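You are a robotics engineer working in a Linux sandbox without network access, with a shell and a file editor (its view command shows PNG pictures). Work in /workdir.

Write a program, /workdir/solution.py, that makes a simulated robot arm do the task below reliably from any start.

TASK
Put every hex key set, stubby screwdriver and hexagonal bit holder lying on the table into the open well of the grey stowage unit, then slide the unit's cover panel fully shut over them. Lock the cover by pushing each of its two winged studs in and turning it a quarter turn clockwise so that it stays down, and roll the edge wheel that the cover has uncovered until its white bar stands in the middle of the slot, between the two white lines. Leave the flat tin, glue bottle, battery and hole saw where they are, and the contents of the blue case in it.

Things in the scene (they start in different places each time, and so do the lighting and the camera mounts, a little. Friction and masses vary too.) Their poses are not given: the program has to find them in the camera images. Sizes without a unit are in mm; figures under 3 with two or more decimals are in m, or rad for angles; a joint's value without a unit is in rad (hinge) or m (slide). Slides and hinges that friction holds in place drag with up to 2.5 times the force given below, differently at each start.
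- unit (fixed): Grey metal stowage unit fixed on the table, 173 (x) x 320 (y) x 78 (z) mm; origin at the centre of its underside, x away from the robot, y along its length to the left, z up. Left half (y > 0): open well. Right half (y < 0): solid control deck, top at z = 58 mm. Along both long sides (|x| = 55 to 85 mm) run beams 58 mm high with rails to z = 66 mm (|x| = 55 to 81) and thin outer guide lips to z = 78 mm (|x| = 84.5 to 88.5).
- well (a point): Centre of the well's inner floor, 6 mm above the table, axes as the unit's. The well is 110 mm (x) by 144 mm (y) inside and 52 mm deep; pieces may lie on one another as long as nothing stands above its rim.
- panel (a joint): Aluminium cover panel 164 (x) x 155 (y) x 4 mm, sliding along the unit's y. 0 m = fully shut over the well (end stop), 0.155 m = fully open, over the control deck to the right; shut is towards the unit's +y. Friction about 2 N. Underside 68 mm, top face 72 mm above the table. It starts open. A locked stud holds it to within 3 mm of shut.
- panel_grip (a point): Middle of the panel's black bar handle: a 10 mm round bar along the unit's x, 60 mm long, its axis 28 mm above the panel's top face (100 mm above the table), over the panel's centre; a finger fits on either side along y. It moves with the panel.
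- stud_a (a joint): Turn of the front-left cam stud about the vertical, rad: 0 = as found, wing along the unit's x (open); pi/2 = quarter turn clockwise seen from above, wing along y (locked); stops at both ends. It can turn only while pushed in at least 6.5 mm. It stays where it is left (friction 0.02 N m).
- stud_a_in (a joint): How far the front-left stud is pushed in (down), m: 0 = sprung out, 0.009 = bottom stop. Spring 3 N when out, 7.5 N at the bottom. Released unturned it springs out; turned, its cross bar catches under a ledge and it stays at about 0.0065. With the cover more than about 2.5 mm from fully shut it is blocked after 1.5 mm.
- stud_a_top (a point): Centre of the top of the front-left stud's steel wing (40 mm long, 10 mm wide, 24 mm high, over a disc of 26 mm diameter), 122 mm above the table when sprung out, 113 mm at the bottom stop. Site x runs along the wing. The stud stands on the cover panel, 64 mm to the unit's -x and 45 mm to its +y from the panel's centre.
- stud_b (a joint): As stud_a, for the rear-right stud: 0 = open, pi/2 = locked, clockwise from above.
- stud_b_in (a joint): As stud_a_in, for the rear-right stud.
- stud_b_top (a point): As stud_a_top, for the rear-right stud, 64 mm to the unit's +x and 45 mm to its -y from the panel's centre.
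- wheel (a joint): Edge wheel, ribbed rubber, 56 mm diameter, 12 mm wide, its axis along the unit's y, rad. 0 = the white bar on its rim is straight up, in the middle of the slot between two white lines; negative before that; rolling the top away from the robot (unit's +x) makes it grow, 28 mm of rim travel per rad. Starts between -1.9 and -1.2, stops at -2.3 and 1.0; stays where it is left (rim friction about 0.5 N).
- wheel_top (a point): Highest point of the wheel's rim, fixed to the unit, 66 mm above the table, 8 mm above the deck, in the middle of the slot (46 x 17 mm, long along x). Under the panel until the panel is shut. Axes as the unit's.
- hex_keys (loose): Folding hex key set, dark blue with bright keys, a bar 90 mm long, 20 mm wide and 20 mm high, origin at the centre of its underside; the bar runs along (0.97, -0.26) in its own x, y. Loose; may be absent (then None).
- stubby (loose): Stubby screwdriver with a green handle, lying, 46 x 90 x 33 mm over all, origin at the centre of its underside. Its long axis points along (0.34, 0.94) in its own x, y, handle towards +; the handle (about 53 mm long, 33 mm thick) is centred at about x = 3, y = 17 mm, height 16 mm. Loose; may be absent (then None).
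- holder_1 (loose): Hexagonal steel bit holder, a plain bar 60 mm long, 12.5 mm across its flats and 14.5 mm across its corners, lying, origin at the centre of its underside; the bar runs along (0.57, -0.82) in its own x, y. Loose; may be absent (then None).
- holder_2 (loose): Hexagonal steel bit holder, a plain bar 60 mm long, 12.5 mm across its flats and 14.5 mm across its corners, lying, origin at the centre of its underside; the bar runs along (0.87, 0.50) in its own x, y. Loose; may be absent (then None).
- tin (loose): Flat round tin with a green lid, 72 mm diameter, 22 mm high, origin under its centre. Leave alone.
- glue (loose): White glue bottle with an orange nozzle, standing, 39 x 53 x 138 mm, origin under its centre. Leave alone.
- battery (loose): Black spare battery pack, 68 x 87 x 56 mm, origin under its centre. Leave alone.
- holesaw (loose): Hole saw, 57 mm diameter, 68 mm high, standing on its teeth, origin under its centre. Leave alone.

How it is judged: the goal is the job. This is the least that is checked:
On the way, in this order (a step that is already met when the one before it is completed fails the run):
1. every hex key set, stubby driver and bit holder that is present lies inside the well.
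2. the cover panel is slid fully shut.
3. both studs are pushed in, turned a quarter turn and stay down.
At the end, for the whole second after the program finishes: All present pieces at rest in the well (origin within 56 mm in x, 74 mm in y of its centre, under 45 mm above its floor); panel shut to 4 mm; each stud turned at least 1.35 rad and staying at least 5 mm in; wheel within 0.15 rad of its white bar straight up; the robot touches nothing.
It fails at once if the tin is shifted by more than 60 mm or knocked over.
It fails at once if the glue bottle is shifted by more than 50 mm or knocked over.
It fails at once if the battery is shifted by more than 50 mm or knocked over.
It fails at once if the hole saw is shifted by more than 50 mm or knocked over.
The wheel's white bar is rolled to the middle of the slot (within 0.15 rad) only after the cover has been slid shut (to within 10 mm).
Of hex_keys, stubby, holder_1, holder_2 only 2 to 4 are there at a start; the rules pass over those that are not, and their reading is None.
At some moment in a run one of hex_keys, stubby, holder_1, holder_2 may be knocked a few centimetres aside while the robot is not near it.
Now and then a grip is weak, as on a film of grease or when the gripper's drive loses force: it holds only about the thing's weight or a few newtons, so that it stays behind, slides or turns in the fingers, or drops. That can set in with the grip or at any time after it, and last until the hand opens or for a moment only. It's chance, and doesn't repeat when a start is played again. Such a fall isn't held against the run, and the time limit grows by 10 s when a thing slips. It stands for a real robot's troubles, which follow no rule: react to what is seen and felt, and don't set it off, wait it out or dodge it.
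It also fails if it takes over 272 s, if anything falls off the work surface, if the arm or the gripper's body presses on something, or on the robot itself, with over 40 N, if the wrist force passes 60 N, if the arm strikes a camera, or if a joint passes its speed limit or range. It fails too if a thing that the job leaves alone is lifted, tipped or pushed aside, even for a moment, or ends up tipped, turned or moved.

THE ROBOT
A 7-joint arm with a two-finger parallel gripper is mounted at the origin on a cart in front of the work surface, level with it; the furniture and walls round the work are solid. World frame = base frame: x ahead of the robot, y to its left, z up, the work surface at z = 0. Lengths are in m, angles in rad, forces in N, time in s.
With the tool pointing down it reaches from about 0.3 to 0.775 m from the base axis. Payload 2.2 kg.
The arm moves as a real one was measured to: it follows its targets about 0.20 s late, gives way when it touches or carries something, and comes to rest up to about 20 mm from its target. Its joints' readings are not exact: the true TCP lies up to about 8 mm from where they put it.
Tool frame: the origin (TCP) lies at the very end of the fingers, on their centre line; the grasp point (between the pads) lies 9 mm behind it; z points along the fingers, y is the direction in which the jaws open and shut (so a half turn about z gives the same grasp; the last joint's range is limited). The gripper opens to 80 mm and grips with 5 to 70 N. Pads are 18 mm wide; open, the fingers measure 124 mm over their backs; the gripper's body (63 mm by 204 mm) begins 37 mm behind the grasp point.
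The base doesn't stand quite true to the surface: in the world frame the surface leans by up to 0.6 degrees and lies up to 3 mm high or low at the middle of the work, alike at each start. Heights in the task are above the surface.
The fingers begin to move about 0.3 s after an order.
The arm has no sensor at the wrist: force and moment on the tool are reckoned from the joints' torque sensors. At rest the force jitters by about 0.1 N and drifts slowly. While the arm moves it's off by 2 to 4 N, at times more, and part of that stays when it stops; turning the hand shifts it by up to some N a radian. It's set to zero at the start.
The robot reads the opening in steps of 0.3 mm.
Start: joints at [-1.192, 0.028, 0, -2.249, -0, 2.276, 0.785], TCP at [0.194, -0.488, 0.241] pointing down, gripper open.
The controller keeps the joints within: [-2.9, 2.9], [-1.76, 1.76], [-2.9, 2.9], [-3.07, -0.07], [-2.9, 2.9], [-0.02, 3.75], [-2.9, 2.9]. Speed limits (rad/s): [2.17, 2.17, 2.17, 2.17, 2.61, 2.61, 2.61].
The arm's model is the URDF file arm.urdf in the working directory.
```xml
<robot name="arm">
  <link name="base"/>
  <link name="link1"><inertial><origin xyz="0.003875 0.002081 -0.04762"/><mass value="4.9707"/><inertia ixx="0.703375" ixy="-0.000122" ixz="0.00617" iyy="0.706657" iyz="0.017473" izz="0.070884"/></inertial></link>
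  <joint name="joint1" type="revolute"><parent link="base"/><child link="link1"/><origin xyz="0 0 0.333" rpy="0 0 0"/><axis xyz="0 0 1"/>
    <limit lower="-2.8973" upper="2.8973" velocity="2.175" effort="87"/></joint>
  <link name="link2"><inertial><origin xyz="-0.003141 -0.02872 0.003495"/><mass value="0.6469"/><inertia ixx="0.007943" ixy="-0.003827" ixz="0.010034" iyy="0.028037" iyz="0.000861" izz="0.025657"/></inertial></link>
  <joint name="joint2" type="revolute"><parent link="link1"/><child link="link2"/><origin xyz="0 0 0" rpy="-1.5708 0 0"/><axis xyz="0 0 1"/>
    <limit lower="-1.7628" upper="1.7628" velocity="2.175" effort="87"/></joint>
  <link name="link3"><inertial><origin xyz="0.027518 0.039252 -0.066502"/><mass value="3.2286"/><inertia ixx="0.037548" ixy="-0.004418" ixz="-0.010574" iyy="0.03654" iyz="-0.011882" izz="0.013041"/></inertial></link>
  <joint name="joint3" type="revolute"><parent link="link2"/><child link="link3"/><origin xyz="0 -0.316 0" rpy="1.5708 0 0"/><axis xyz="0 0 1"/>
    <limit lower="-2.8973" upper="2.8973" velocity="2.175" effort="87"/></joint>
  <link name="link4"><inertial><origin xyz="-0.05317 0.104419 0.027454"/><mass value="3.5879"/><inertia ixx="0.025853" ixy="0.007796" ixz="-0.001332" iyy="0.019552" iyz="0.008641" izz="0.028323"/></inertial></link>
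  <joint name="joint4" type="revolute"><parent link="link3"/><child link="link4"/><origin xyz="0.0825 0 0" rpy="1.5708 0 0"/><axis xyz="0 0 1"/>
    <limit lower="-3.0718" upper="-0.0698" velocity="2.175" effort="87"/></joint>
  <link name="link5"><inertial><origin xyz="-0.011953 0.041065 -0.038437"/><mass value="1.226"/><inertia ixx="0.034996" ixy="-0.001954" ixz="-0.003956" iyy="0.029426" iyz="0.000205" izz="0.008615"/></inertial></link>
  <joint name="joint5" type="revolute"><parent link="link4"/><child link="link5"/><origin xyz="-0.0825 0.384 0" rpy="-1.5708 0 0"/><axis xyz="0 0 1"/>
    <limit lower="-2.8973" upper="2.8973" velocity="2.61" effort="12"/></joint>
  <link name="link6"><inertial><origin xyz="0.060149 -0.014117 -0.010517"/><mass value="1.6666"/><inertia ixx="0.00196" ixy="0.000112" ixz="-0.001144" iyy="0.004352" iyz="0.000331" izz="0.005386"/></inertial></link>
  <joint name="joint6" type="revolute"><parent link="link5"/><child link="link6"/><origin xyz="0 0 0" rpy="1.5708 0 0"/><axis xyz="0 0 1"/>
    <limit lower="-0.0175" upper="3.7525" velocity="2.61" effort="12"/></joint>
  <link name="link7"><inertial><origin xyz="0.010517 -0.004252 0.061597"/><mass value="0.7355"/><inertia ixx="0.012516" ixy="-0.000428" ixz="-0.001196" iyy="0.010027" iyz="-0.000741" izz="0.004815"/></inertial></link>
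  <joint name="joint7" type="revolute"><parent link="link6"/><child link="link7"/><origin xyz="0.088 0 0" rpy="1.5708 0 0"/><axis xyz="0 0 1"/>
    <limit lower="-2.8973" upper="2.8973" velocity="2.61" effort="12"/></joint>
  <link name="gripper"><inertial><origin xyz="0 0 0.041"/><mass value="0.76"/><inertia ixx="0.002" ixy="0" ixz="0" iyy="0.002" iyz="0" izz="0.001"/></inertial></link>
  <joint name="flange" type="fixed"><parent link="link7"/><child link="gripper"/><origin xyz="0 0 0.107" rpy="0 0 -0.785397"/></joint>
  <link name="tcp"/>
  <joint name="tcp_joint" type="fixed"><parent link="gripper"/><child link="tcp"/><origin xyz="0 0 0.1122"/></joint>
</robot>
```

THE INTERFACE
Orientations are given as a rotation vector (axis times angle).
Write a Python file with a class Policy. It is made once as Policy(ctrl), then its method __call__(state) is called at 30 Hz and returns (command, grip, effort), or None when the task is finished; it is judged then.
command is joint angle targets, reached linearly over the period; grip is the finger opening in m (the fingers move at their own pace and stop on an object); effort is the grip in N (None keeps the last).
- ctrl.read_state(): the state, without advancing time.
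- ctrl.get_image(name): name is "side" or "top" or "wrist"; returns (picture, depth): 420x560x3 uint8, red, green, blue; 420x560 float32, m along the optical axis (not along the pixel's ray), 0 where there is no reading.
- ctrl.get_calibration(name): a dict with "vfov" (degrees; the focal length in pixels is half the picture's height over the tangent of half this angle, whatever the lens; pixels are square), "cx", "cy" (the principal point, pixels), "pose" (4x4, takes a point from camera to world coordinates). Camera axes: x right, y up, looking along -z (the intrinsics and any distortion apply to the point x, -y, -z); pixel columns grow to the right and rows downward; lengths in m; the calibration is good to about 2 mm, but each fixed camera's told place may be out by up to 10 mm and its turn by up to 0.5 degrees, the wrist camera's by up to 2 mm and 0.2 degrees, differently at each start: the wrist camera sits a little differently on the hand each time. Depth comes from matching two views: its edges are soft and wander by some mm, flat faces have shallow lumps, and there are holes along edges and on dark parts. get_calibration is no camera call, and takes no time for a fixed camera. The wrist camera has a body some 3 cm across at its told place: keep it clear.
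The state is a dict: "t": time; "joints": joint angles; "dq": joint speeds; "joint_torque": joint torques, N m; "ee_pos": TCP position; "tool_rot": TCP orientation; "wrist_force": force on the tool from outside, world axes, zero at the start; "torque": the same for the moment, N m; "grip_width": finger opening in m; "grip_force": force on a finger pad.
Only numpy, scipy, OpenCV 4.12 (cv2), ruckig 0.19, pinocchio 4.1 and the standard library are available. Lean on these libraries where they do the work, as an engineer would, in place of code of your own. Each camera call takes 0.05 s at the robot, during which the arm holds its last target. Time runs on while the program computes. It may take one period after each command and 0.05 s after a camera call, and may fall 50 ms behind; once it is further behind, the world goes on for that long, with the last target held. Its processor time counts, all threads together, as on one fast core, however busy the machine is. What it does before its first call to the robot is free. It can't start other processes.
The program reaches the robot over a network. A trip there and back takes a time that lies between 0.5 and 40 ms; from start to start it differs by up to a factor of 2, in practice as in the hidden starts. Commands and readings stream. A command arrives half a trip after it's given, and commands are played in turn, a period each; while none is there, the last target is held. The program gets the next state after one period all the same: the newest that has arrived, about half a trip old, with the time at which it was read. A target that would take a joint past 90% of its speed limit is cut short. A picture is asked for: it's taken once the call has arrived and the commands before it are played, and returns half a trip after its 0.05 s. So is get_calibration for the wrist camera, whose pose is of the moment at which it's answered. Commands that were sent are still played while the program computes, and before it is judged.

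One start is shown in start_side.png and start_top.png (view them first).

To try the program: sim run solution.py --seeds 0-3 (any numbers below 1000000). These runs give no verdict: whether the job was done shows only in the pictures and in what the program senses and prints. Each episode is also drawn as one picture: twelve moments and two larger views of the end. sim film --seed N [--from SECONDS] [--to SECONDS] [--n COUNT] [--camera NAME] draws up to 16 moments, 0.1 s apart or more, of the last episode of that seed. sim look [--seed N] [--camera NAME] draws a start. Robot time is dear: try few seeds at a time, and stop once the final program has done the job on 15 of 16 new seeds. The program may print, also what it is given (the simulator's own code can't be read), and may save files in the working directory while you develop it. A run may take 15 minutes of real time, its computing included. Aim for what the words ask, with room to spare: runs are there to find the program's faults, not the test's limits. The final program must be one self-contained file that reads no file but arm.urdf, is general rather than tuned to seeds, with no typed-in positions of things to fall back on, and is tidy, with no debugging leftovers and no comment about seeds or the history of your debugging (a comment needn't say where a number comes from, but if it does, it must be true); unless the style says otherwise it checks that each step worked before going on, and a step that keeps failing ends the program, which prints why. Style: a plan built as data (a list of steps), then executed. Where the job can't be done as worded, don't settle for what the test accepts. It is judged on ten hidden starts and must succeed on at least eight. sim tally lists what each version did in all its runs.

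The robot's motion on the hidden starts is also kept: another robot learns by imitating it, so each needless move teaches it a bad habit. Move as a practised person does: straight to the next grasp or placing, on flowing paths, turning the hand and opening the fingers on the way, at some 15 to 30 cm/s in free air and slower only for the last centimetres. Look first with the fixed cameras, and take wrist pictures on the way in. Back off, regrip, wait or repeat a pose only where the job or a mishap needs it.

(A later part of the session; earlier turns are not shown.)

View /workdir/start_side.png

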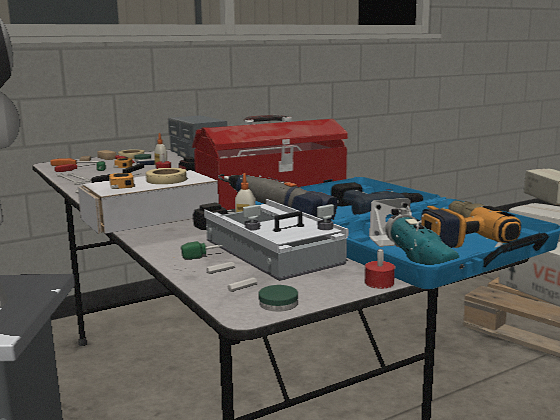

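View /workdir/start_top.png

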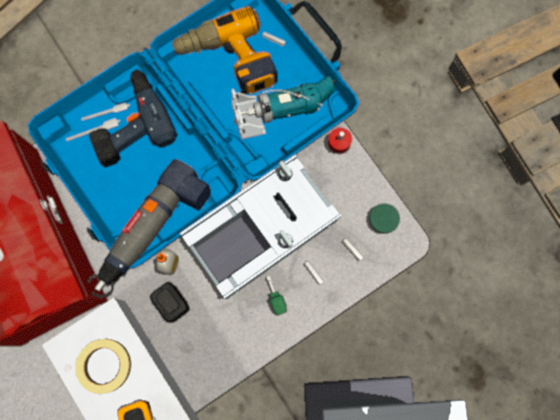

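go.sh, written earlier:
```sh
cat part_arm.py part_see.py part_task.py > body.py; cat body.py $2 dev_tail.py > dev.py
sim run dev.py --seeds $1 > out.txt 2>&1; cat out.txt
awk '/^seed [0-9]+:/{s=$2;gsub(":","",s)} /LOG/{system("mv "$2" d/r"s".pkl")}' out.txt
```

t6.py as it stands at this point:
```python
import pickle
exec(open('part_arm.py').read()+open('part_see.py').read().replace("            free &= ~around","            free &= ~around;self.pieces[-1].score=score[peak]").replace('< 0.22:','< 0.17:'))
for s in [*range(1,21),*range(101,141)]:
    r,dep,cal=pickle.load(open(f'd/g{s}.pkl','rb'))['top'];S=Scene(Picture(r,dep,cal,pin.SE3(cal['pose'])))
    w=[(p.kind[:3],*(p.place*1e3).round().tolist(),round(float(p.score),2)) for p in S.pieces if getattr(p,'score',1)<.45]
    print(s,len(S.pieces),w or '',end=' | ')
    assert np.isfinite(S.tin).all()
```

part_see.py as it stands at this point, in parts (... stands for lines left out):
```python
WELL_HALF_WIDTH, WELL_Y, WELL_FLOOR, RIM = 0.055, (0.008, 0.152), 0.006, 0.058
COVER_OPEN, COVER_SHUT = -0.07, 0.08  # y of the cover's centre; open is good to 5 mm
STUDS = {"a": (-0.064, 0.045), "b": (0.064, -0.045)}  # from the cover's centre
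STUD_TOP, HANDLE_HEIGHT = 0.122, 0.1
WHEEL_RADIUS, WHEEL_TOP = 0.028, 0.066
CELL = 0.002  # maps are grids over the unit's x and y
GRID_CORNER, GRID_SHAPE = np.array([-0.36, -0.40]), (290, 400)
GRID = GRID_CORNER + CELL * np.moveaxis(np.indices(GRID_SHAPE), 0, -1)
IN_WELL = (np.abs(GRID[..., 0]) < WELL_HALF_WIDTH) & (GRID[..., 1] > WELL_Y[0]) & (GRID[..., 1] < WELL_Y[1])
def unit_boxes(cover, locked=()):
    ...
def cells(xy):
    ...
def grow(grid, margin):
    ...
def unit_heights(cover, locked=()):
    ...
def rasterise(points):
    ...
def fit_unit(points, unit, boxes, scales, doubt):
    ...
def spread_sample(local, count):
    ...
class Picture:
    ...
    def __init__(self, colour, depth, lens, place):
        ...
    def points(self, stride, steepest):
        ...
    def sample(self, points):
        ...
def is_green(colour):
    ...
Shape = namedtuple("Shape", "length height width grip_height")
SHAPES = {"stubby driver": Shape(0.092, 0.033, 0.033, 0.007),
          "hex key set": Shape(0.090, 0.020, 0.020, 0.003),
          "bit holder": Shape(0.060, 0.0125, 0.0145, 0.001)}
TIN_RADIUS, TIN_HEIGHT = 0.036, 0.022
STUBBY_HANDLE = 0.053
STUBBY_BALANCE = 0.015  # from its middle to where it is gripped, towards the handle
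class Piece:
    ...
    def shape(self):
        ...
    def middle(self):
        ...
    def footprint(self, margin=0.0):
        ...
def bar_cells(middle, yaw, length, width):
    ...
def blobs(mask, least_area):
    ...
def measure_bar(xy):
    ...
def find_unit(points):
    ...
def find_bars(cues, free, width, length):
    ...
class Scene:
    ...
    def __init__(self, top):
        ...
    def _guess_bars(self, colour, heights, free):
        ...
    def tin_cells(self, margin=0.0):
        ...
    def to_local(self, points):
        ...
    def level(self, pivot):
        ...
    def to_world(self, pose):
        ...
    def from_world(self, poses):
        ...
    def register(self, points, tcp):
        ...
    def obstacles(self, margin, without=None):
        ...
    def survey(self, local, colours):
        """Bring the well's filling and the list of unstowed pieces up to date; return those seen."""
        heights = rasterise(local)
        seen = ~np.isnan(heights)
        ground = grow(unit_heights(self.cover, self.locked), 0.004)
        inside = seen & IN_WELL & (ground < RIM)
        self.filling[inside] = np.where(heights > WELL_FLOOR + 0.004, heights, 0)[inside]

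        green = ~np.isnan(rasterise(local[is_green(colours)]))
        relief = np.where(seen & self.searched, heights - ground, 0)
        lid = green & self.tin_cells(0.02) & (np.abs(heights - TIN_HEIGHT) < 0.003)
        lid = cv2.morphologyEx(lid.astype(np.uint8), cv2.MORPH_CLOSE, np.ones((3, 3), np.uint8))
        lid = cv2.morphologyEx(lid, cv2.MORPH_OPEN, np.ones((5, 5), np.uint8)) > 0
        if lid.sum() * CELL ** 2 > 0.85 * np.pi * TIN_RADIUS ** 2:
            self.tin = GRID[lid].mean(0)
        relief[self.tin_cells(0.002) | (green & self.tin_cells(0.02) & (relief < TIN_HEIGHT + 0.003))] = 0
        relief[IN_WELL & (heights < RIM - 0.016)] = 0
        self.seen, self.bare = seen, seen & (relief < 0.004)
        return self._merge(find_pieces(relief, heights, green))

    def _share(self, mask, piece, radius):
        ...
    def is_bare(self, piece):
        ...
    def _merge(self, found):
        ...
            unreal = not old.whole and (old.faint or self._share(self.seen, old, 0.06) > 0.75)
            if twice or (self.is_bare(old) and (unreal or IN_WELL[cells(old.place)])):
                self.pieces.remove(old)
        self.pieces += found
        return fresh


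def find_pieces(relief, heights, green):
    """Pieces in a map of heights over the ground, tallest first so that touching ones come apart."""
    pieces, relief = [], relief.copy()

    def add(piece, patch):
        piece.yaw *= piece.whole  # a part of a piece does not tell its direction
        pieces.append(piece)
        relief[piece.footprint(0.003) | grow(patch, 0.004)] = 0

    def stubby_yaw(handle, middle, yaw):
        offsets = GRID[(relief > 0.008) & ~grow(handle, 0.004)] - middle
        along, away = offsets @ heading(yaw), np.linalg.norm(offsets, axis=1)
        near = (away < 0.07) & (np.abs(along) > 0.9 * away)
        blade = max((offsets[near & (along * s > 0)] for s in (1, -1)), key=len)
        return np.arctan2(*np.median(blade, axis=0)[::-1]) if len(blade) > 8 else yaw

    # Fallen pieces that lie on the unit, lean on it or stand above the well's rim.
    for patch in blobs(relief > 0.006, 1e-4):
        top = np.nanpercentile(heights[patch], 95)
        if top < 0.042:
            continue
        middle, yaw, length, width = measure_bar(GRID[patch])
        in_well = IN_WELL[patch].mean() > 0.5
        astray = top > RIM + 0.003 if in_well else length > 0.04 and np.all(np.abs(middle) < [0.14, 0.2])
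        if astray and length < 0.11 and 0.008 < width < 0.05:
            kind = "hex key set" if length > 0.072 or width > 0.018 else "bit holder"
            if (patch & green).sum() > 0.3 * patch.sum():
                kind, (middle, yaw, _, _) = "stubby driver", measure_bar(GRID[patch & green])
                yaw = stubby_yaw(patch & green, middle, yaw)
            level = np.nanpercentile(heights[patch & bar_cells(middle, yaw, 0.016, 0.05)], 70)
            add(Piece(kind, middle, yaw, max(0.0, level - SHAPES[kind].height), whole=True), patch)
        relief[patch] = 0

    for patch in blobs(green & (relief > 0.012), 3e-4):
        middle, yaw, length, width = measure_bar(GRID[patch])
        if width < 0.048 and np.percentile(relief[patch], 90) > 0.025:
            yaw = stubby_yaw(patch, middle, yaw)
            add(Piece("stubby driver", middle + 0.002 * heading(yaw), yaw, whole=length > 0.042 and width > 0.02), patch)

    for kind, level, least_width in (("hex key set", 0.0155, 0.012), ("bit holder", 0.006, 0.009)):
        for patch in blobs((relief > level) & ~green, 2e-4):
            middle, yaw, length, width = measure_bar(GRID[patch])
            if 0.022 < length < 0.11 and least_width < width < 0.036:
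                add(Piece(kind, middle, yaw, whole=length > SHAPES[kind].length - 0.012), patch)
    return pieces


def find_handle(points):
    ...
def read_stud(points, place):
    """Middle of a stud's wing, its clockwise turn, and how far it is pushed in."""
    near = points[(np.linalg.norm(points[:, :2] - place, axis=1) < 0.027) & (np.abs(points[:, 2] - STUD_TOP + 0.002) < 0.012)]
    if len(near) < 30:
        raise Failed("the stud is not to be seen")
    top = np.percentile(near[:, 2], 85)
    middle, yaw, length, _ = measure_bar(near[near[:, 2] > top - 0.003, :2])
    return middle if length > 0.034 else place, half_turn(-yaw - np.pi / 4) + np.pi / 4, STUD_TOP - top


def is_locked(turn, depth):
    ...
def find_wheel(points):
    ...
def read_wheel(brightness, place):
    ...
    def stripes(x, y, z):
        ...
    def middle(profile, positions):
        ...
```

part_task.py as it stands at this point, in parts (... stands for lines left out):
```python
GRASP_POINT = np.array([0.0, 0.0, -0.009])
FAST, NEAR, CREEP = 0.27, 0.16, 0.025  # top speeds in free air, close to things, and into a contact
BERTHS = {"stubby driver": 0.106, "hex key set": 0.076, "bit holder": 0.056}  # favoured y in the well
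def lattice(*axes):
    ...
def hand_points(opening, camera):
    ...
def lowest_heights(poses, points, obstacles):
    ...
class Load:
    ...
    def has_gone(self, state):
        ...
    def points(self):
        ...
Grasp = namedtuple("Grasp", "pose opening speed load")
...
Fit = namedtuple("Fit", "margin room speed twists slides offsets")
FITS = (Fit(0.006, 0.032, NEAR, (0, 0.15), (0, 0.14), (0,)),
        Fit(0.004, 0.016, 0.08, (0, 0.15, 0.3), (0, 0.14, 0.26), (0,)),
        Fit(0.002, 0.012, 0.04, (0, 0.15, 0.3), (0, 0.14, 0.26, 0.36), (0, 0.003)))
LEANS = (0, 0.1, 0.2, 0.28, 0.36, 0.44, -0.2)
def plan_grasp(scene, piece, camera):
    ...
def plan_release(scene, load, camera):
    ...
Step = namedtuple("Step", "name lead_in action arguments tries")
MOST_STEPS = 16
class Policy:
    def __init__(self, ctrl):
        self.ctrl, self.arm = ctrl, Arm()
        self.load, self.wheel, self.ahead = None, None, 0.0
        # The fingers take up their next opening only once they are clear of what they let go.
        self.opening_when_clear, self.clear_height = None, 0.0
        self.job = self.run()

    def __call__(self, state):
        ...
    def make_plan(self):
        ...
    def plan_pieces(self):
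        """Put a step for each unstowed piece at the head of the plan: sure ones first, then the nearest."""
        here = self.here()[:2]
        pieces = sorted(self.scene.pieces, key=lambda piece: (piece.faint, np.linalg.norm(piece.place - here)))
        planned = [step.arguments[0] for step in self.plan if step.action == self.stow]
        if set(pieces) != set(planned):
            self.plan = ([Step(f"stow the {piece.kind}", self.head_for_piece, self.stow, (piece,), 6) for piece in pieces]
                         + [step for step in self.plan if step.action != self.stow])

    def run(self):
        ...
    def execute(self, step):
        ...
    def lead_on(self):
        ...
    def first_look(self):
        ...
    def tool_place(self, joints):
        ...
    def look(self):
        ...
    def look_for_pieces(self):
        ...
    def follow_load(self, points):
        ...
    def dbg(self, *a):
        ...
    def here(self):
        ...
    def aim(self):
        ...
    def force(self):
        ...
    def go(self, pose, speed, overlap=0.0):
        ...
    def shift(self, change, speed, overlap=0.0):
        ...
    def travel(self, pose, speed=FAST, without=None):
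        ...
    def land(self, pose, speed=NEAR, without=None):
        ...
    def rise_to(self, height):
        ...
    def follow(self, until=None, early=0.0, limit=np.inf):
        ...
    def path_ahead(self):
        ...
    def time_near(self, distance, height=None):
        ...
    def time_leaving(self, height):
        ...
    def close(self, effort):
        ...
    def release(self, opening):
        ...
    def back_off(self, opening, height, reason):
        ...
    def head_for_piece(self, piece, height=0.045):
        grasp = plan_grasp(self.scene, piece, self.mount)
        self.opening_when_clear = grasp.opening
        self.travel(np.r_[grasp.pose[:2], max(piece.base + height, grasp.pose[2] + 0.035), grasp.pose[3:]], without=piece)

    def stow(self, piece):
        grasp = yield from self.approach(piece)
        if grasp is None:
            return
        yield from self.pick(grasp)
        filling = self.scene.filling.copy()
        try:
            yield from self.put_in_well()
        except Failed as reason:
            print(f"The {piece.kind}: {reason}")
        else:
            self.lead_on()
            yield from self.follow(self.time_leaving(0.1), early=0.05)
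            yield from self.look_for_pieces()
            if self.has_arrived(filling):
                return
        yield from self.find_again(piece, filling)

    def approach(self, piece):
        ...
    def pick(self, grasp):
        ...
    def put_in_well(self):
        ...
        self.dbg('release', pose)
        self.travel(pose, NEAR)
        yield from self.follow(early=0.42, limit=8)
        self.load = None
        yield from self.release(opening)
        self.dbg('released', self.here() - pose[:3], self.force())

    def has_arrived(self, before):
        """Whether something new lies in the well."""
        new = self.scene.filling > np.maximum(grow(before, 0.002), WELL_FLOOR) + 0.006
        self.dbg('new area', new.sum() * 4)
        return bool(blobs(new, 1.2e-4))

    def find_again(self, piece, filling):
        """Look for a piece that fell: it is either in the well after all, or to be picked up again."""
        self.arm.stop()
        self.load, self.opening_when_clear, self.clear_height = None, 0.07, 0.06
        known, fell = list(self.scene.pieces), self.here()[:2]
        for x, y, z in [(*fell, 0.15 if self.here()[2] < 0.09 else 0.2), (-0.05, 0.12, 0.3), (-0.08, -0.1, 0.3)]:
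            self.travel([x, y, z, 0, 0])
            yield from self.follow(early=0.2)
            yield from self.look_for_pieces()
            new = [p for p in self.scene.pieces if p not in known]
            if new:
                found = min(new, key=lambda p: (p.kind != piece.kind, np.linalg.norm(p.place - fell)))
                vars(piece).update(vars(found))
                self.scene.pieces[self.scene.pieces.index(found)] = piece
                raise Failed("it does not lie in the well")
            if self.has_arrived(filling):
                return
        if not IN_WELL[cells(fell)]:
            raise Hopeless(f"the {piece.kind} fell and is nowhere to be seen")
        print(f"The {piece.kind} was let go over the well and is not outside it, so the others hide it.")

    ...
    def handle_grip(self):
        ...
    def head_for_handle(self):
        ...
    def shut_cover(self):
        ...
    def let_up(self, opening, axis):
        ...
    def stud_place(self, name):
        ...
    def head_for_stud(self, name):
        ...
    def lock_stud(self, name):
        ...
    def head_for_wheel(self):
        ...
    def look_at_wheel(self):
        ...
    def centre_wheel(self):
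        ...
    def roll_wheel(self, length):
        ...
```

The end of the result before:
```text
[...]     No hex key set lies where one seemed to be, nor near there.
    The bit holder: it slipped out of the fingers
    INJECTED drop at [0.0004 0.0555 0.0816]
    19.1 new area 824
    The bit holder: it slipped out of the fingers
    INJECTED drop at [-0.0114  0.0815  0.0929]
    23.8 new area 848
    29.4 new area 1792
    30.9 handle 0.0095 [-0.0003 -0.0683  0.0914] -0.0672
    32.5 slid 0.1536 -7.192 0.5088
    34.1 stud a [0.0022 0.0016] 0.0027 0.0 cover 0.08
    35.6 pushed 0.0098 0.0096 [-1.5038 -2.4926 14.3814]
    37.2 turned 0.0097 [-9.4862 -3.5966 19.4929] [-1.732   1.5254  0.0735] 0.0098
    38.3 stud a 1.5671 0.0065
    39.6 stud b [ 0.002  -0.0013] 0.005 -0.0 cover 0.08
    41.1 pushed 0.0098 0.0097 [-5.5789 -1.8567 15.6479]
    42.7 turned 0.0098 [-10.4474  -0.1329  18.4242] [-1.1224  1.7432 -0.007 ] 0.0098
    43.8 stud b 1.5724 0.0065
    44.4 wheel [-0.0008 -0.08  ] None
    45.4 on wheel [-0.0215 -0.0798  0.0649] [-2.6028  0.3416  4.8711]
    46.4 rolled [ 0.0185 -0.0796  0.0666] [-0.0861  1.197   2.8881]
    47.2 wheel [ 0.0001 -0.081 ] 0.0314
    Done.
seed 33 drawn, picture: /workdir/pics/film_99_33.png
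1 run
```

```bash
cd /workdir && head -30 out.txt | cut -c1-220; sim film --seed 33 --from 4 --to 15 --n 16 --camera top; sim film --seed 33 --from 7 --to 15 --n 16 --camera wrist
```

View /workdir/pics/film_99_33.png

```text
seed 33: ran (48.53 s, 1.02 s of it while the program computed)
  peaks (forces smoothed over 0.04 s; joint_speed as a share of its limit): {'wrist_N': 22.25, 'joint_speed': 0.59}
  printed:
    LOG d/r_179921888075943.pkl
    top [('stu', -185, 224, 0), ('hex', -129, -202, 0), ('bit', -161, 111, 0), ('bit', -166, 9, 0)]
    4.3 grasp ('hex key set', array([-0.1552, -0.2035]), 0.06, 0.0) [-0.1552 -0.2035  0.003   0.0619  0.    ] 0.052
    5.5 closed 0.0196 [-0.0001 -0.0002 -0.0001] [-2.1984 -0.8457  0.0548]
    The hex key set: it slipped out of the fingers
    Try 1 to stow the hex key set: it does not lie in the well
    7.3 grasp ('hex key set', array([-0.1549, -0.2053]), 0.07, 0.0) [-0.1549 -0.2053  0.003   0.067   0.    ] 0.052
    8.5 closed 0.0196 [-0.0002  0.     -0.0003] [-2.0215 -2.7586  1.0782]
    The hex key set: it slipped out of the fingers
    INJECTED drop at [-0.0879 -0.0819  0.1382]
    Try 2 to stow the hex key set: it does not lie in the well
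    11.5 look again ('hex key set', array([-0.1138, -0.1199]), 0.0, 0.0)
    12.4 look again ('hex key set', array([-0.1138, -0.1199]), 0.0, 0.0)
    13.3 look again ('hex key set', array([-0.1138, -0.1199]), 0.0, 0.0)
    No hex key set lies where one seemed to be, nor near there.
    15.1 grasp ('bit holder', array([-0.167,  0.014]), 0.05, 0.0) [-0.1661  0.0141  0.0024  0.0507  0.1   ] 0.0465
    16.3 closed 0.0128 [0.0002 0.0003 0.0001] [-1.6939 -1.3593  1.136 ]
    17.6 load tip [0.0294 0.     0.0002] planned [ 0.0293  0.     -0.0009]
    17.6 release [0.0005 0.056  0.031  0.     0.    ]
    The bit holder: it slipped out of the fingers
    INJECTED drop at [0.0004 0.0555 0.0816]
    19.1 new area 824
    20.2 grasp ('bit holder', array([-0.1666,  0.1119]), -0.26, 0.0) [-0.1657  0.1117  0.0024 -0.2597  0.1   ] 0.0465
    21.4 closed 0.0128 [ 0.0003 -0.0006  0.0002] [-1.5477 -1.1114 -0.1566]
    22.6 load tip [0.0269 0.     0.0041] planned [ 0.0293  0.     -0.0009]
    22.6 release [0.0005 0.08   0.031  0.     0.    ]
    The bit holder: it slipped out of the fingers
picture: /workdir/pics/part_0_33.png
picture: /workdir/pics/part_1_33.png
```

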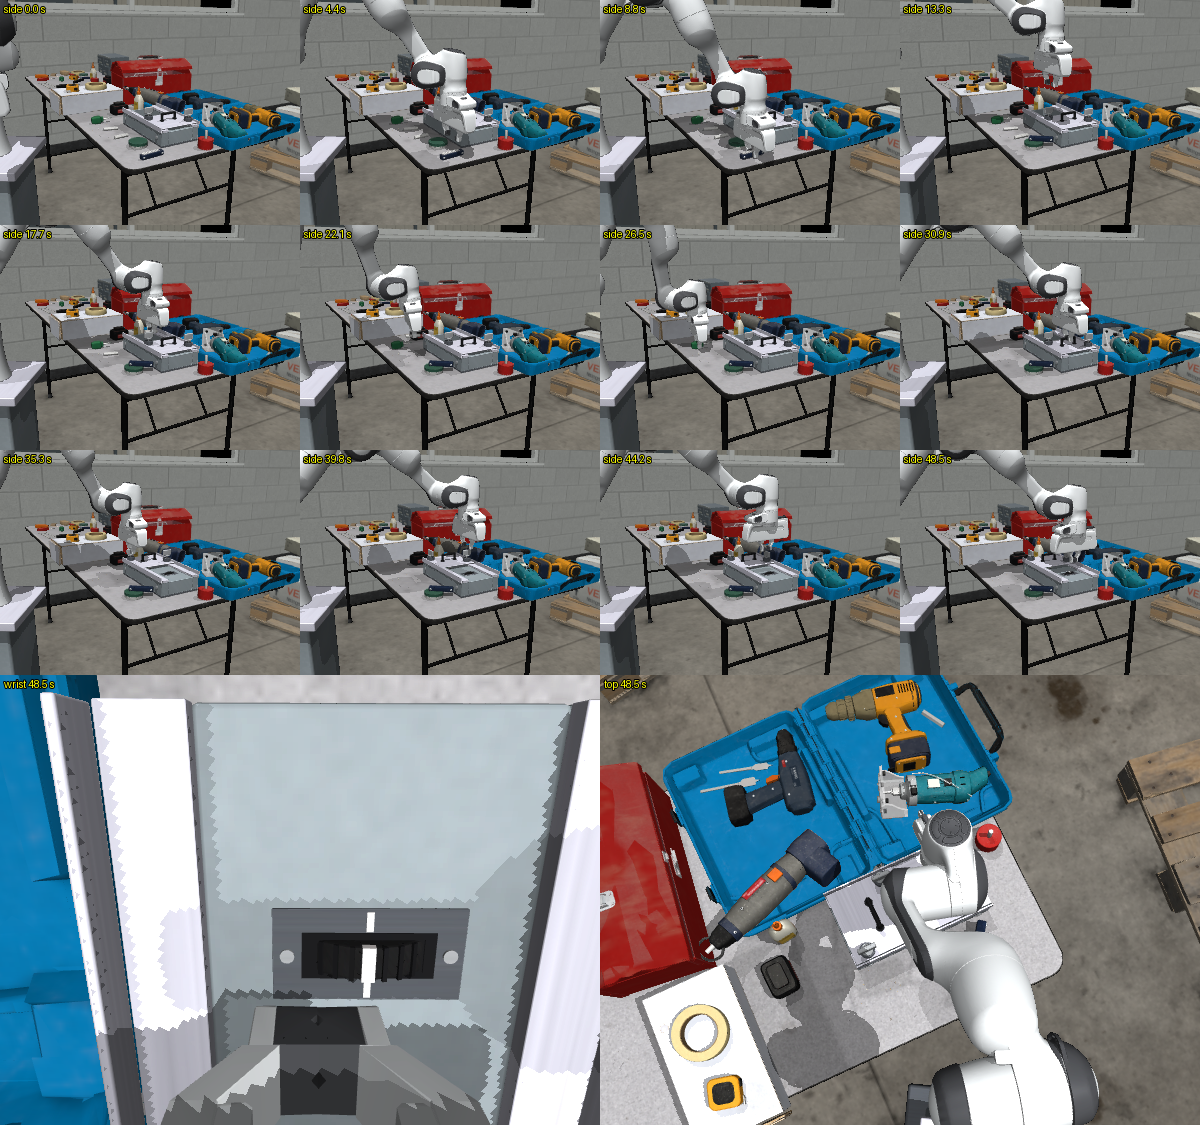

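View /workdir/pics/part_1_33.png

```bash
cd /workdir && cat dev_tail.py; cat pk.py; cat knock.py
```

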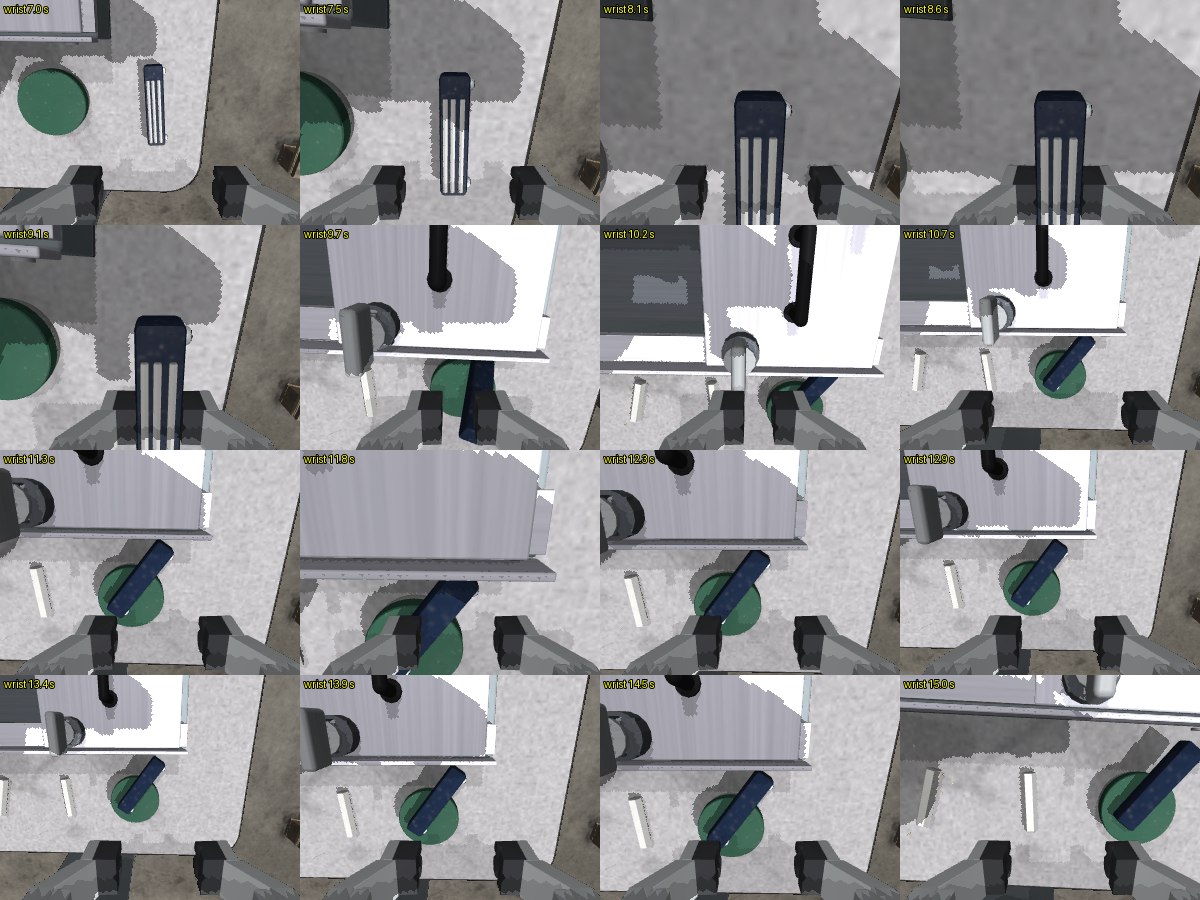

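```text

import pickle as _pk, time as _tm
np.set_printoptions(precision=4,suppress=True,linewidth=200)
_Base=Policy
class _Ctrl:
    def __init__(s,c,o): s.c=c;s.o=o
    def __getattr__(s,n): return getattr(s.c,n)
    def get_image(s,n):
        r=s.c.get_image(n);s.o.put('raw',(n,*r));s.o.n+=1;return r
class Policy(_Base):
    def __init__(s,c):
        f='d/r_%d.pkl'%(_tm.time()*1e5);s.f=open(f,'wb',buffering=0);print('LOG',f);s.n=0;super().__init__(_Ctrl(c,s))
    def put(s,k,v): s.f.write(_pk.dumps((k,v)))
    def dbg(s,*a): print('%.1f'%s.arm.state['t'],*[(x.kind,x.place,round(float(x.yaw),2),round(float(x.base),3)) if isinstance(x,Piece) else round(float(x),4) if isinstance(x,(float,np.floating)) else x for x in a])
    def first_look(s):
        super().first_look();print('top',[(p.kind[:3],*(p.place*1e3).round().astype(int).tolist(),int(p.faint)) for p in s.scene.pieces])
    def look(s):
        r=yield from super().look()
        sc=s.scene;s.put('looks',dict(t=s.arm.state['t'],k=s.n-1,place=s.picture.place.homogeneous.copy(),unit=sc.unit.homogeneous.copy(),up=sc.upright.homogeneous.copy(),cover=sc.cover,seen=sc.cover,lens=s.lens,mount=s.mount.homogeneous.copy()))
        return r
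    def look_for_pieces(s):
        r=yield from super().look_for_pieces()
        s.put('upd',dict(pieces=[dict(vars(p)) for p in s.scene.pieces],fill=s.scene.filling))
        return r
    def __call__(s,st):
        t0=_tm.process_time()
        try: r=super().__call__(st)
        except Exception:
            import traceback;print(traceback.format_exc());r=None
        if r is not None: s.put('log',(s.arm.state,r,s.arm.pose_at(s.arm.clock),_tm.process_time()-t0,s.arm.posture.copy(),s.arm.trim.copy()))
        return r
from u import *
import sys
ims=[]
for a in sys.argv[1:]:
    s,t=a.split(':');d=load(s);k=min(d['looks'],key=lambda k:abs(k['t']-float(t)));im=d['raw'][k['k']][1][...,::-1].copy();cv2.putText(im,a,(5,20),0,.6,(0,255,255),2);ims.append(im)
while len(ims)%3: ims.append(ims[0]*0)
cv2.imwrite('m.png',np.vstack([np.hstack(ims[i:i+3]) for i in range(0,len(ims),3)]))

_P0=Policy
class Policy(_P0):
    """development only: misremembers where a piece lies, as after a knock"""
    def lead_on(s):
        rng=np.random.default_rng()
        for p in s.scene.pieces:
            if not getattr(p,'k',0):
                p.k=1;p.place=p.place+rng.uniform(.03,.05)*heading(rng.uniform(0,6.3));p.yaw+=rng.normal(0,.4);print('KNOCK',p.kind,p.place,p.whole)
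        super().lead_on()
```

```bash
cd /workdir && cp d/r33.pkl d/r33tin.pkl && python3 - <<'E'
def rep(f,a,b):
    s=open(f).read(); assert s.count(a)==1,(a,s.count(a)); open(f,'w').write(s.replace(a,b))
S,T='part_see.py','part_task.py'
rep(S,"relief[self.tin_cells(0.002) | (green & self.tin_cells(0.02) & (relief < TIN_HEIGHT + 0.003))] = 0",
"""relief[self.tin_cells(0.002) & (relief < TIN_HEIGHT + 0.006)] = 0
        relief[green & self.tin_cells(0.02) & (relief < TIN_HEIGHT + 0.003)] = 0""")
rep(S,"find_pieces(relief, heights, green))","find_pieces(relief, heights, green, self.tin_cells(-0.006)))")
rep(S,"def find_pieces(relief, heights, green):","def find_pieces(relief, heights, green, tin):")
rep(S,"# Fallen pieces that lie on the unit, lean on it or stand above the well's rim.","# Fallen pieces that lie or lean on the unit or the tin, or stand above the well's rim.")
rep(S,"""        top = np.nanpercentile(heights[patch], 95)
        if top < 0.042:
""","""        top, on_tin = np.nanpercentile(heights[patch], 95), (patch & tin).sum() > 15
        if top < 0.042 and not on_tin:
""")
rep(S,"""        in_well = IN_WELL[patch].mean() > 0.5
        astray = top > RIM + 0.003 if in_well else length > 0.04 and np.all(np.abs(middle) < [0.14, 0.2])
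""","""        in_well, by_unit = IN_WELL[patch].mean() > 0.5, np.all(np.abs(middle) < [0.14, 0.2])
        astray = top > RIM + 0.003 if in_well else length > 0.04 and (by_unit or on_tin)
""")
rep(S,"""            add(Piece("stubby driver", middle + 0.002 * heading(yaw), yaw, whole=length > 0.042 and width > 0.02), patch)
""","""            whole = length > 0.042 and width > 0.02
            add(Piece("stubby driver", middle + 0.002 * heading(yaw), yaw, whole=whole), patch)
""")
rep(S,"""    near = points[(np.linalg.norm(points[:, :2] - place, axis=1) < 0.027) & (np.abs(points[:, 2] - STUD_TOP + 0.002) < 0.012)]
""","""    near = points[(np.linalg.norm(points[:, :2] - place, axis=1) < 0.027)
                  & (np.abs(points[:, 2] - STUD_TOP + 0.002) < 0.012)]
""")
rep(T,"""        if grasp is None:
            return
        yield from self.pick(grasp)
        filling = self.scene.filling.copy()
""","""        if grasp is None:
            if piece in self.at_pick:  # it has been in the hand, so it must be somewhere
                yield from self.find_again(piece)
            return
        yield from self.pick(grasp)
        self.at_pick[piece] = [other for other in self.scene.pieces if not other.faint], self.scene.filling.copy()
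""")
rep(T,"""            if self.has_arrived(filling):
                return
        yield from self.find_again(piece, filling)
""","""            if self.has_arrived(piece):
                return
        yield from self.find_again(piece)
""")
rep(T,'''    def has_arrived(self, before):
        """Whether something new lies in the well."""
''','''    def has_arrived(self, piece):
        """Whether something new lies in the well since a piece was picked up."""
        _, before = self.at_pick[piece]
''')
rep(T,"def find_again(self, piece, filling):","def find_again(self, piece):")
rep(T,"known, fell = list(self.scene.pieces), self.here()[:2]","(known, _), fell = self.at_pick[piece], self.here()[:2]")
rep(T,"new = [p for p in self.scene.pieces if p not in known]","new = [p for p in self.scene.pieces if p not in known and not p.faint]")
rep(T,"""            if self.has_arrived(filling):
                return
        if not IN""","""            if self.has_arrived(piece):
                return
        if not IN""")
rep(T,"""        self.load, self.wheel, self.ahead = None, None, 0.0
""","""        self.load, self.wheel, self.ahead = None, None, 0.0
        self.at_pick = {}  # for each piece picked up: the other pieces known then, and the well's filling
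""")
rep(T,"""            self.plan = ([Step(f"stow the {piece.kind}", self.head_for_piece, self.stow, (piece,), 6) for piece in pieces]
                         + [step for step in self.plan if step.action != self.stow])
""","""            stowing = [Step(f"stow the {piece.kind}", self.head_for_piece, self.stow, (piece,), 6) for piece in pieces]
            self.plan = stowing + [step for step in self.plan if step.action != self.stow]
""")
rep(T,"""        self.travel(np.r_[grasp.pose[:2], max(piece.base + height, grasp.pose[2] + 0.035), grasp.pose[3:]], without=piece)
""","""        above = max(piece.base + height, grasp.pose[2] + 0.035)
        self.travel(np.r_[grasp.pose[:2], above, grasp.pose[3:]], without=piece)
""")
E
cat u.py; ls d | tr '\n' ' '
```

```text
import numpy as np, cv2, pickle
def cloud(rgb,dep,cal):
    f=210/np.tan(np.radians(cal['vfov'])/2)
    v,u=np.mgrid[:420,:560]
    P=np.stack([(u-cal['cx'])/f*dep,-(v-cal['cy'])/f*dep,-dep],-1)
    return P@cal['pose'][:3,:3].T+cal['pose'][:3,3]
def zcol(z,ok,lo,hi):
    c=cv2.applyColorMap(np.clip((z-lo)/(hi-lo)*255,0,255).astype(np.uint8),cv2.COLORMAP_TURBO); c[~ok]=0; return c
def proj(P,cal):
    f=210/np.tan(np.radians(cal['vfov'])/2)
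    C=(P-cal['pose'][:3,3])@cal['pose'][:3,:3]
    return np.stack([cal['cx']+f*C[...,0]/-C[...,2],cal['cy']-f*C[...,1]/-C[...,2]],-1)
def ortho(img,cal,z,x0,x1,y0,y1,res):
    X,Y=np.meshgrid(np.arange(x1,x0,-res),np.arange(y1,y0,-res),indexing='ij')
    uv=proj(np.stack([X,Y,X*0+z],-1),cal).astype(np.float32)
    return cv2.remap(img,uv[...,0],uv[...,1],cv2.INTER_CUBIC)
def plot(t,series,fn,W=1700,H=220):
    ims=[];cols=[(0,0,255),(0,160,0),(255,0,0),(0,0,0),(200,0,200),(0,160,200),(160,160,0)]
    for name,Y in series:
        Y=np.asarray(Y,float).reshape(len(t),-1);im=np.full((H,W,3),255,np.uint8)
        lo,hi=np.nanmin(Y),np.nanmax(Y)+1e-9
        X=(t-t[0])/(t[-1]-t[0])*(W-70)+65
        for s in range(int(np.ceil(t[0])),int(t[-1])+1):
            x=int((s-t[0])/(t[-1]-t[0])*(W-70)+65);cv2.line(im,(x,0),(x,H),(225,225,225));cv2.putText(im,str(s),(x,H-3),0,.35,(0,0,0))
        for v in list(np.linspace(lo,hi,5))+([0] if lo<0<hi else []):
            y=int(H-15-(v-lo)/(hi-lo)*(H-30));cv2.line(im,(65,y),(W,y),(200,200,200));cv2.putText(im,'%.4g'%v,(0,y+4),0,.4,(0,0,0))
        for k in range(Y.shape[1]):
            cv2.polylines(im,[np.stack([X,H-15-(np.nan_to_num(Y[:,k])-lo)/(hi-lo)*(H-30)],1).astype(np.int32)],False,cols[k],1,cv2.LINE_AA)
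        cv2.putText(im,name,(70,14),0,.5,(0,0,0));ims.append(im)
    cv2.imwrite(fn,np.vstack(ims))

def load(n):
    d=dict(log=[],raw=[],looks=[]);f=open(f'd/r{n}.pkl','rb')
    while True:
        try: k,v=pickle.load(f)
        except Exception: return d
        if k=='upd': d['looks'][-1].update(v)
        else: d[k].append(v)
g1.pkl g10.pkl g101.pkl g102.pkl g103.pkl g104.pkl g105.pkl g106.pkl g107.pkl g108.pkl g109.pkl g11.pkl g110.pkl g111.pkl g112.pkl g113.pkl g114.pkl g115.pkl g116.pkl g117.pkl g118.pkl g119.pkl g12.pkl g120.pkl g121.pkl g122.pkl g123.pkl g124.pkl g125.pkl g126.pkl g127.pkl g128.pkl g129.pkl g13.pkl g130.pkl g131.pkl g132.pkl g133.pkl g134.pkl g135.pkl g136.pkl g137.pkl g138.pkl g139.pkl g14.pkl g140.pkl g15.pkl g16.pkl g17.pkl g18.pkl g19.pkl g2.pkl g20.pkl g3.pkl g4.pkl g5.pkl g6.pkl g7.pkl g8.pkl g9.pkl r11.pkl r12.pkl r13.pkl r2.pkl r20.pkl r21.pkl r22.pkl r23.pkl r24.pkl r25.pkl r26.pkl r30.pkl r31.pkl r32.pkl r33.pkl r33tin.pkl r34.pkl r4.pkl r40.pkl r41.pkl r42.pkl r43.pkl r44.pkl r45.pkl r46.pkl r47.pkl r8.pkl r9.pkl survey.pkl
```

```bash
cd /workdir && export OMP_NUM_THREADS=1 OPENBLAS_NUM_THREADS=1; cat > t7.py <<'E'
from u import load
import pickle,sys
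src=open('part_arm.py').read()+open('part_see.py').read()+open('part_task.py').read()
exec(src)
np.set_printoptions(precision=4,suppress=True)
new_fp=find_pieces
def find_pieces(relief,heights,green,tin):
    r=new_fp(relief,heights,green,tin);global last;last=list(r);return r
import glob
for s in sys.argv[1:]:
    d=load(s)
    try: top=pickle.load(open(f'd/g{s}.pkl','rb'))['top'];cal=top[2]
    except Exception: cal=None
    if cal is None:
        cal=pickle.load(open('d/g1.pkl','rb'))['top'][2]
    _,r,dep=d['raw'][0]
    S=Scene(Picture(r,dep,cal,pin.SE3(cal['pose'])))
    n=0
    for k in d['looks']:
        if 'pieces' not in k or 'lens' not in k: continue
        _,r,dep=d['raw'][k['k']];P=Picture(r,dep,k['lens'],pin.SE3(k['place']))
        tool=P.place*pin.SE3(k['mount']).inverse()
        pts,col=P.points(2,.02);it=(pts-tool.translation)@tool.rotation;m=(it[:,0]>.016)|(it[:,2]>.006)
        st=min(d['log'],key=lambda l:abs(l[0]['t']-k['t']))[0]
        if st['grip_force']>5: m&=np.linalg.norm(it,axis=1)>.09
        S.unit=pin.SE3(k['unit']);S.upright=pin.SE3(k['up']);S.yaw=np.arctan2(S.unit.rotation[1,0],S.unit.rotation[0,0])
        S.survey(S.to_local(pts[m]),col[m]);n+=1
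        for p in last:
            if np.linalg.norm(p.place-S.tin)<.05:
                g=plan_grasp(S,p,pin.SE3(k['mount'])) if p.whole else None
                print(' ',s,round(k['t'],1),p.kind,p.place,round(p.yaw,2),round(p.base,4),p.whole,'tin',S.tin,g and (g.pose,g.opening))
    print(s,n,'looks')
E
python3 t7.py 33tin 40 41 42 43 44 45 46 47 2 8 9 12 13 22 24 25 26 30 31 32 34
```

```text
  33tin 10.7 hex key set [-0.1431 -0.0972] -0.65 0.0181 True tin [-0.1505 -0.0981] (array([-0.1689, -0.0776,  0.022 , -0.4993,  0.    ]), 0.032)
  33tin 11.5 hex key set [-0.1375 -0.1026] -0.65 0.0182 True tin [-0.1505 -0.0981] (array([-0.1534, -0.09  ,  0.0252, -0.4963,  0.36  ]), 0.032)
  33tin 12.4 hex key set [-0.1333 -0.1057] -0.66 0.0182 True tin [-0.1505 -0.0981] (array([-0.1562, -0.0874,  0.0252, -0.5072,  0.36  ]), 0.032)
  33tin 13.3 hex key set [-0.1397 -0.1009] -0.63 0.018 True tin [-0.1505 -0.0981] (array([-0.1659, -0.082 ,  0.022 , -0.4753,  0.    ]), 0.032)
  33tin 14.2 hex key set [-0.1362 -0.1023] -0.65 0.0181 True tin [-0.1505 -0.0981] (array([-0.1605, -0.0837,  0.0238, -0.4958,  0.2   ]), 0.032)
  33tin 15.1 hex key set [-0.1412 -0.0978] -0.62 0.0181 True tin [-0.1505 -0.0981] (array([-0.1676, -0.079 ,  0.022 , -0.4685,  0.    ]), 0.032)
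33tin 18 looks
40 15 looks
41 7 looks
42 10 looks
43 7 looks
44 8 looks
45 10 looks
46 7 looks
47 7 looks
2 7 looks
8 13 looks
9 13 looks
12 13 looks
13 10 looks
22 13 looks
24 9 looks
25 15 looks
26 7 looks
30 19 looks
31 20 looks
32 13 looks
34 15 looks
```

```bash
cd /workdir && python3 - <<'E'
def rep(f,a,b):
    s=open(f).read(); assert s.count(a)==1,(a,s.count(a)); open(f,'w').write(s.replace(a,b))
rep('part_see.py',"""            add(Piece(kind, middle, yaw, max(0.0, level - SHAPES[kind].height), whole=True), patch)
""","""            base = max(TIN_HEIGHT * tin[cells(middle)], level - SHAPES[kind].height)
            add(Piece(kind, middle, yaw, base, whole=True), patch)
""")
from u import *
d=load('33tin');import pinocchio as pin
up=pin.SE3(d['looks'][3]['up'])
for l in d['log']:
    s=l[0]
    if 8.8<s['t']<9.9: print(round(s['t'],2),up.inverse().act(np.array(s['ee_pos'])).round(3),round(l[1][1],3),s['grip_width'])
E
```

```text
8.82 [-0.155 -0.205  0.006] 0.0 0.01962
8.85 [-0.155 -0.206  0.009] 0.0 0.01962
8.88 [-0.155 -0.206  0.013] 0.0 0.01962
8.92 [-0.155 -0.206  0.018] 0.0 0.01962
8.95 [-0.155 -0.206  0.024] 0.0 0.01962
8.98 [-0.155 -0.205  0.032] 0.0 0.01962
9.02 [-0.155 -0.205  0.04 ] 0.0 0.01962
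9.05 [-0.155 -0.205  0.048] 0.0 0.01962
9.08 [-0.154 -0.204  0.057] 0.0 0.01962
9.12 [-0.154 -0.203  0.066] 0.026 0.01962
9.15 [-0.153 -0.201  0.075] 0.026 0.01962
9.18 [-0.151 -0.198  0.084] 0.026 0.01962
9.22 [-0.149 -0.193  0.093] 0.026 0.01962
9.25 [-0.147 -0.188  0.102] 0.0 0.01962
9.28 [-0.144 -0.183  0.109] 0.0 0.01962
9.32 [-0.14  -0.176  0.116] 0.0 0.01962
9.35 [-0.136 -0.169  0.122] 0.0 0.01962
9.38 [-0.132 -0.161  0.127] 0.0 0.01962
9.42 [-0.128 -0.153  0.13 ] 0.0 0.01962
9.45 [-0.124 -0.145  0.133] 0.0 0.020274
9.48 [-0.12  -0.137  0.134] 0.0 0.021908999999999998
9.52 [-0.115 -0.13   0.136] 0.0 0.023871
9.55 [-0.11  -0.122  0.137] 0.0 0.024852
9.58 [-0.106 -0.114  0.137] 0.0 0.024852
9.62 [-0.101 -0.106  0.138] 0.0 0.023216999999999998
9.65 [-0.097 -0.098  0.138] 0.0 0.020928
9.68 [-0.092 -0.09   0.138] 0.0 0.017984999999999998
9.72 [-0.088 -0.082  0.138] 0.07 0.014714999999999999
9.75 [-0.084 -0.074  0.138] 0.07 0.011444999999999999
9.78 [-0.079 -0.066  0.138] 0.07 0.008175
9.82 [-0.075 -0.058  0.138] 0.07 0.004905
9.85 [-0.071 -0.05   0.138] 0.07 0.002289
9.88 [-0.067 -0.043  0.138] 0.07 0.001308
```

```bash
cd /workdir && sed -e 's/s.drops<3: s.when=.*/s.drops<1 and s.here()[2]>.06: s.when=st["t"]-.001/' inj.py > inj2.py; sh go.sh 33 inj2.py | cut -c1-200 | head -34
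```

```text
seed 33: ran (47.2 s, 0.41 s of it while the program computed)
  peaks (forces smoothed over 0.04 s; joint_speed as a share of its limit): {'wrist_N': 22.42, 'joint_speed': 0.59}
  printed:
    LOG d/r_179921916525742.pkl
    top [('stu', -185, 224, 0), ('hex', -129, -202, 0), ('bit', -161, 111, 0), ('bit', -166, 9, 0)]
    3.7 grasp ('hex key set', array([-0.153, -0.204]), 0.06, 0.0) [-0.153  -0.204   0.003   0.0616  0.    ] 0.052
    4.9 closed 0.0196 [-0.     -0.0001 -0.0001] [-2.0685 -2.4959  0.9234]
    The hex key set: it slipped out of the fingers
    INJECTED drop at [-0.0862 -0.0802  0.1381]
    Try 1 to stow the hex key set: it does not lie in the well
    8.0 grasp ('hex key set', array([-0.132 , -0.1396]), 0.51, 0.0) [-0.1589 -0.1579  0.003   0.6559  0.    ] 0.032
    10.1 closed 0.0183 [-0.0002 -0.0001  0.    ] [-1.0796 -1.9204 -0.5451]
    11.9 load tip [ 0.0761  0.     -0.0106] planned [ 0.077  0.    -0.007]
    11.9 release [-0.0325  0.077   0.081   0.      0.    ]
    12.5 released [-0.0001  0.0002 -0.0009] [-1.3046 -2.8439 -0.3773]
    13.3 new area 1644
    13.8 grasp ('bit holder', array([-0.1678,  0.0136]), 0.07, 0.0) [-0.1669  0.0137  0.0024  0.0706  0.1   ] 0.0465
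    15.0 closed 0.0128 [ 0.0006 -0.0004  0.0005] [-2.1561 -1.5621  0.2703]
    16.2 load tip [0.0298 0.     0.0004] planned [ 0.0293 -0.     -0.0009]
    16.2 release [0.0005 0.056  0.031  0.     0.    ]
    17.2 released [-0.0002  0.0001  0.0001] [-1.8465 -1.6387 -1.6547]
    18.3 new area 828
    18.9 grasp ('bit holder', array([-0.1662,  0.1121]), -0.26, 0.0) [-0.1654  0.1119  0.0024 -0.2632  0.1   ] 0.0465
    20.1 closed 0.0128 [ 0.0004 -0.0007  0.0004] [-1.0105 -0.6236 -0.2938]
    21.3 load tip [ 0.028   0.     -0.0003] planned [ 0.0293  0.     -0.0009]
    21.3 release [0.0005 0.062  0.0329 0.     0.    ]
    22.3 released [-0.0002 -0.0001  0.0001] [-2.5306 -1.7177 -1.2625]
    23.4 new area 1076
    24.3 grasp ('stubby driver', array([-0.1826,  0.2216]), -0.16, 0.0) [-0.1826  0.2216  0.007  -0.1616  0.    ] 0.065
    25.5 closed 0.032 [ 0.0002 -0.0002  0.0002] [-1.3088 -1.1364 -0.5412]
    26.7 load tip [ 0.0597  0.     -0.0062] planned [ 0.061   0.     -0.0095]
    26.7 release [-0.015  0.113  0.058  0.     0.   ]
    27.4 released [-0.0003 -0.0003  0.0001] [-2.5651 -2.4163 -0.0439]
    28.2 new area 1576
```

```bash
cd /workdir && sed -i 's/here()\[2\]>.06/here()[2]>.07/' inj2.py; sh go.sh 33 inj2.py | cut -c1-200 | head -24; tail -3 out.txt
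```

```text
seed 33: ran (14.37 s, 0.28 s of it while the program computed)
  peaks (forces smoothed over 0.04 s; joint_speed as a share of its limit): {'wrist_N': 3.16, 'joint_speed': 0.54}
  printed:
    LOG d/r_179921928876954.pkl
    top [('stu', -185, 224, 0), ('hex', -129, -202, 0), ('bit', -161, 111, 0), ('bit', -166, 9, 0)]
    3.5 grasp ('hex key set', array([-0.1561, -0.203 ]), 0.05, 0.0) [-0.1561 -0.203   0.003   0.0546  0.    ] 0.052
    4.7 closed 0.0196 [-0.0003 -0.0006 -0.0001] [-1.9157 -2.8578  1.0385]
    The hex key set: it slipped out of the fingers
    INJECTED drop at [-0.0837 -0.072   0.1382]
    Try 1 to stow the hex key set: it does not lie in the well
    8.2 grasp ('hex key set', array([-0.1372, -0.0509]), -0.49, 0.0) [-0.1611 -0.0349  0.022  -0.4862  0.44  ] 0.032
    Try 2 to stow the hex key set: there is no room to grip it
    9.2 grasp ('hex key set', array([-0.1396, -0.0516]), -0.53, 0.0) [-0.1646 -0.0377  0.0182 -0.6804  0.44  ] 0.032
    Try 3 to stow the hex key set: there is no room to grip it
    10.2 grasp ('hex key set', array([-0.1387, -0.0518]), -0.53, 0.0) [-0.1629 -0.034   0.0195 -0.5345  0.28  ] 0.032
    Try 4 to stow the hex key set: there is no room to grip it
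    11.1 grasp ('hex key set', array([-0.1392, -0.0513]), -0.54, 0.0) [-0.1628 -0.0338  0.0188 -0.5365  0.36  ] 0.032
    Try 5 to stow the hex key set: there is no room to grip it
    12.1 grasp ('hex key set', array([-0.139 , -0.0523]), -0.52, 0.0) [-0.1637 -0.038   0.022  -0.5245  0.44  ] 0.032
    Try 6 to stow the hex key set: there is no room to grip it
    Stopped: could not stow the hex key set in 6 tries
seed 33 drawn, picture: /workdir/pics/film_101_33.png
1 run
    Stopped: could not stow the hex key set in 6 tries
seed 33 drawn, picture: /workdir/pics/film_101_33.png
1 run
```

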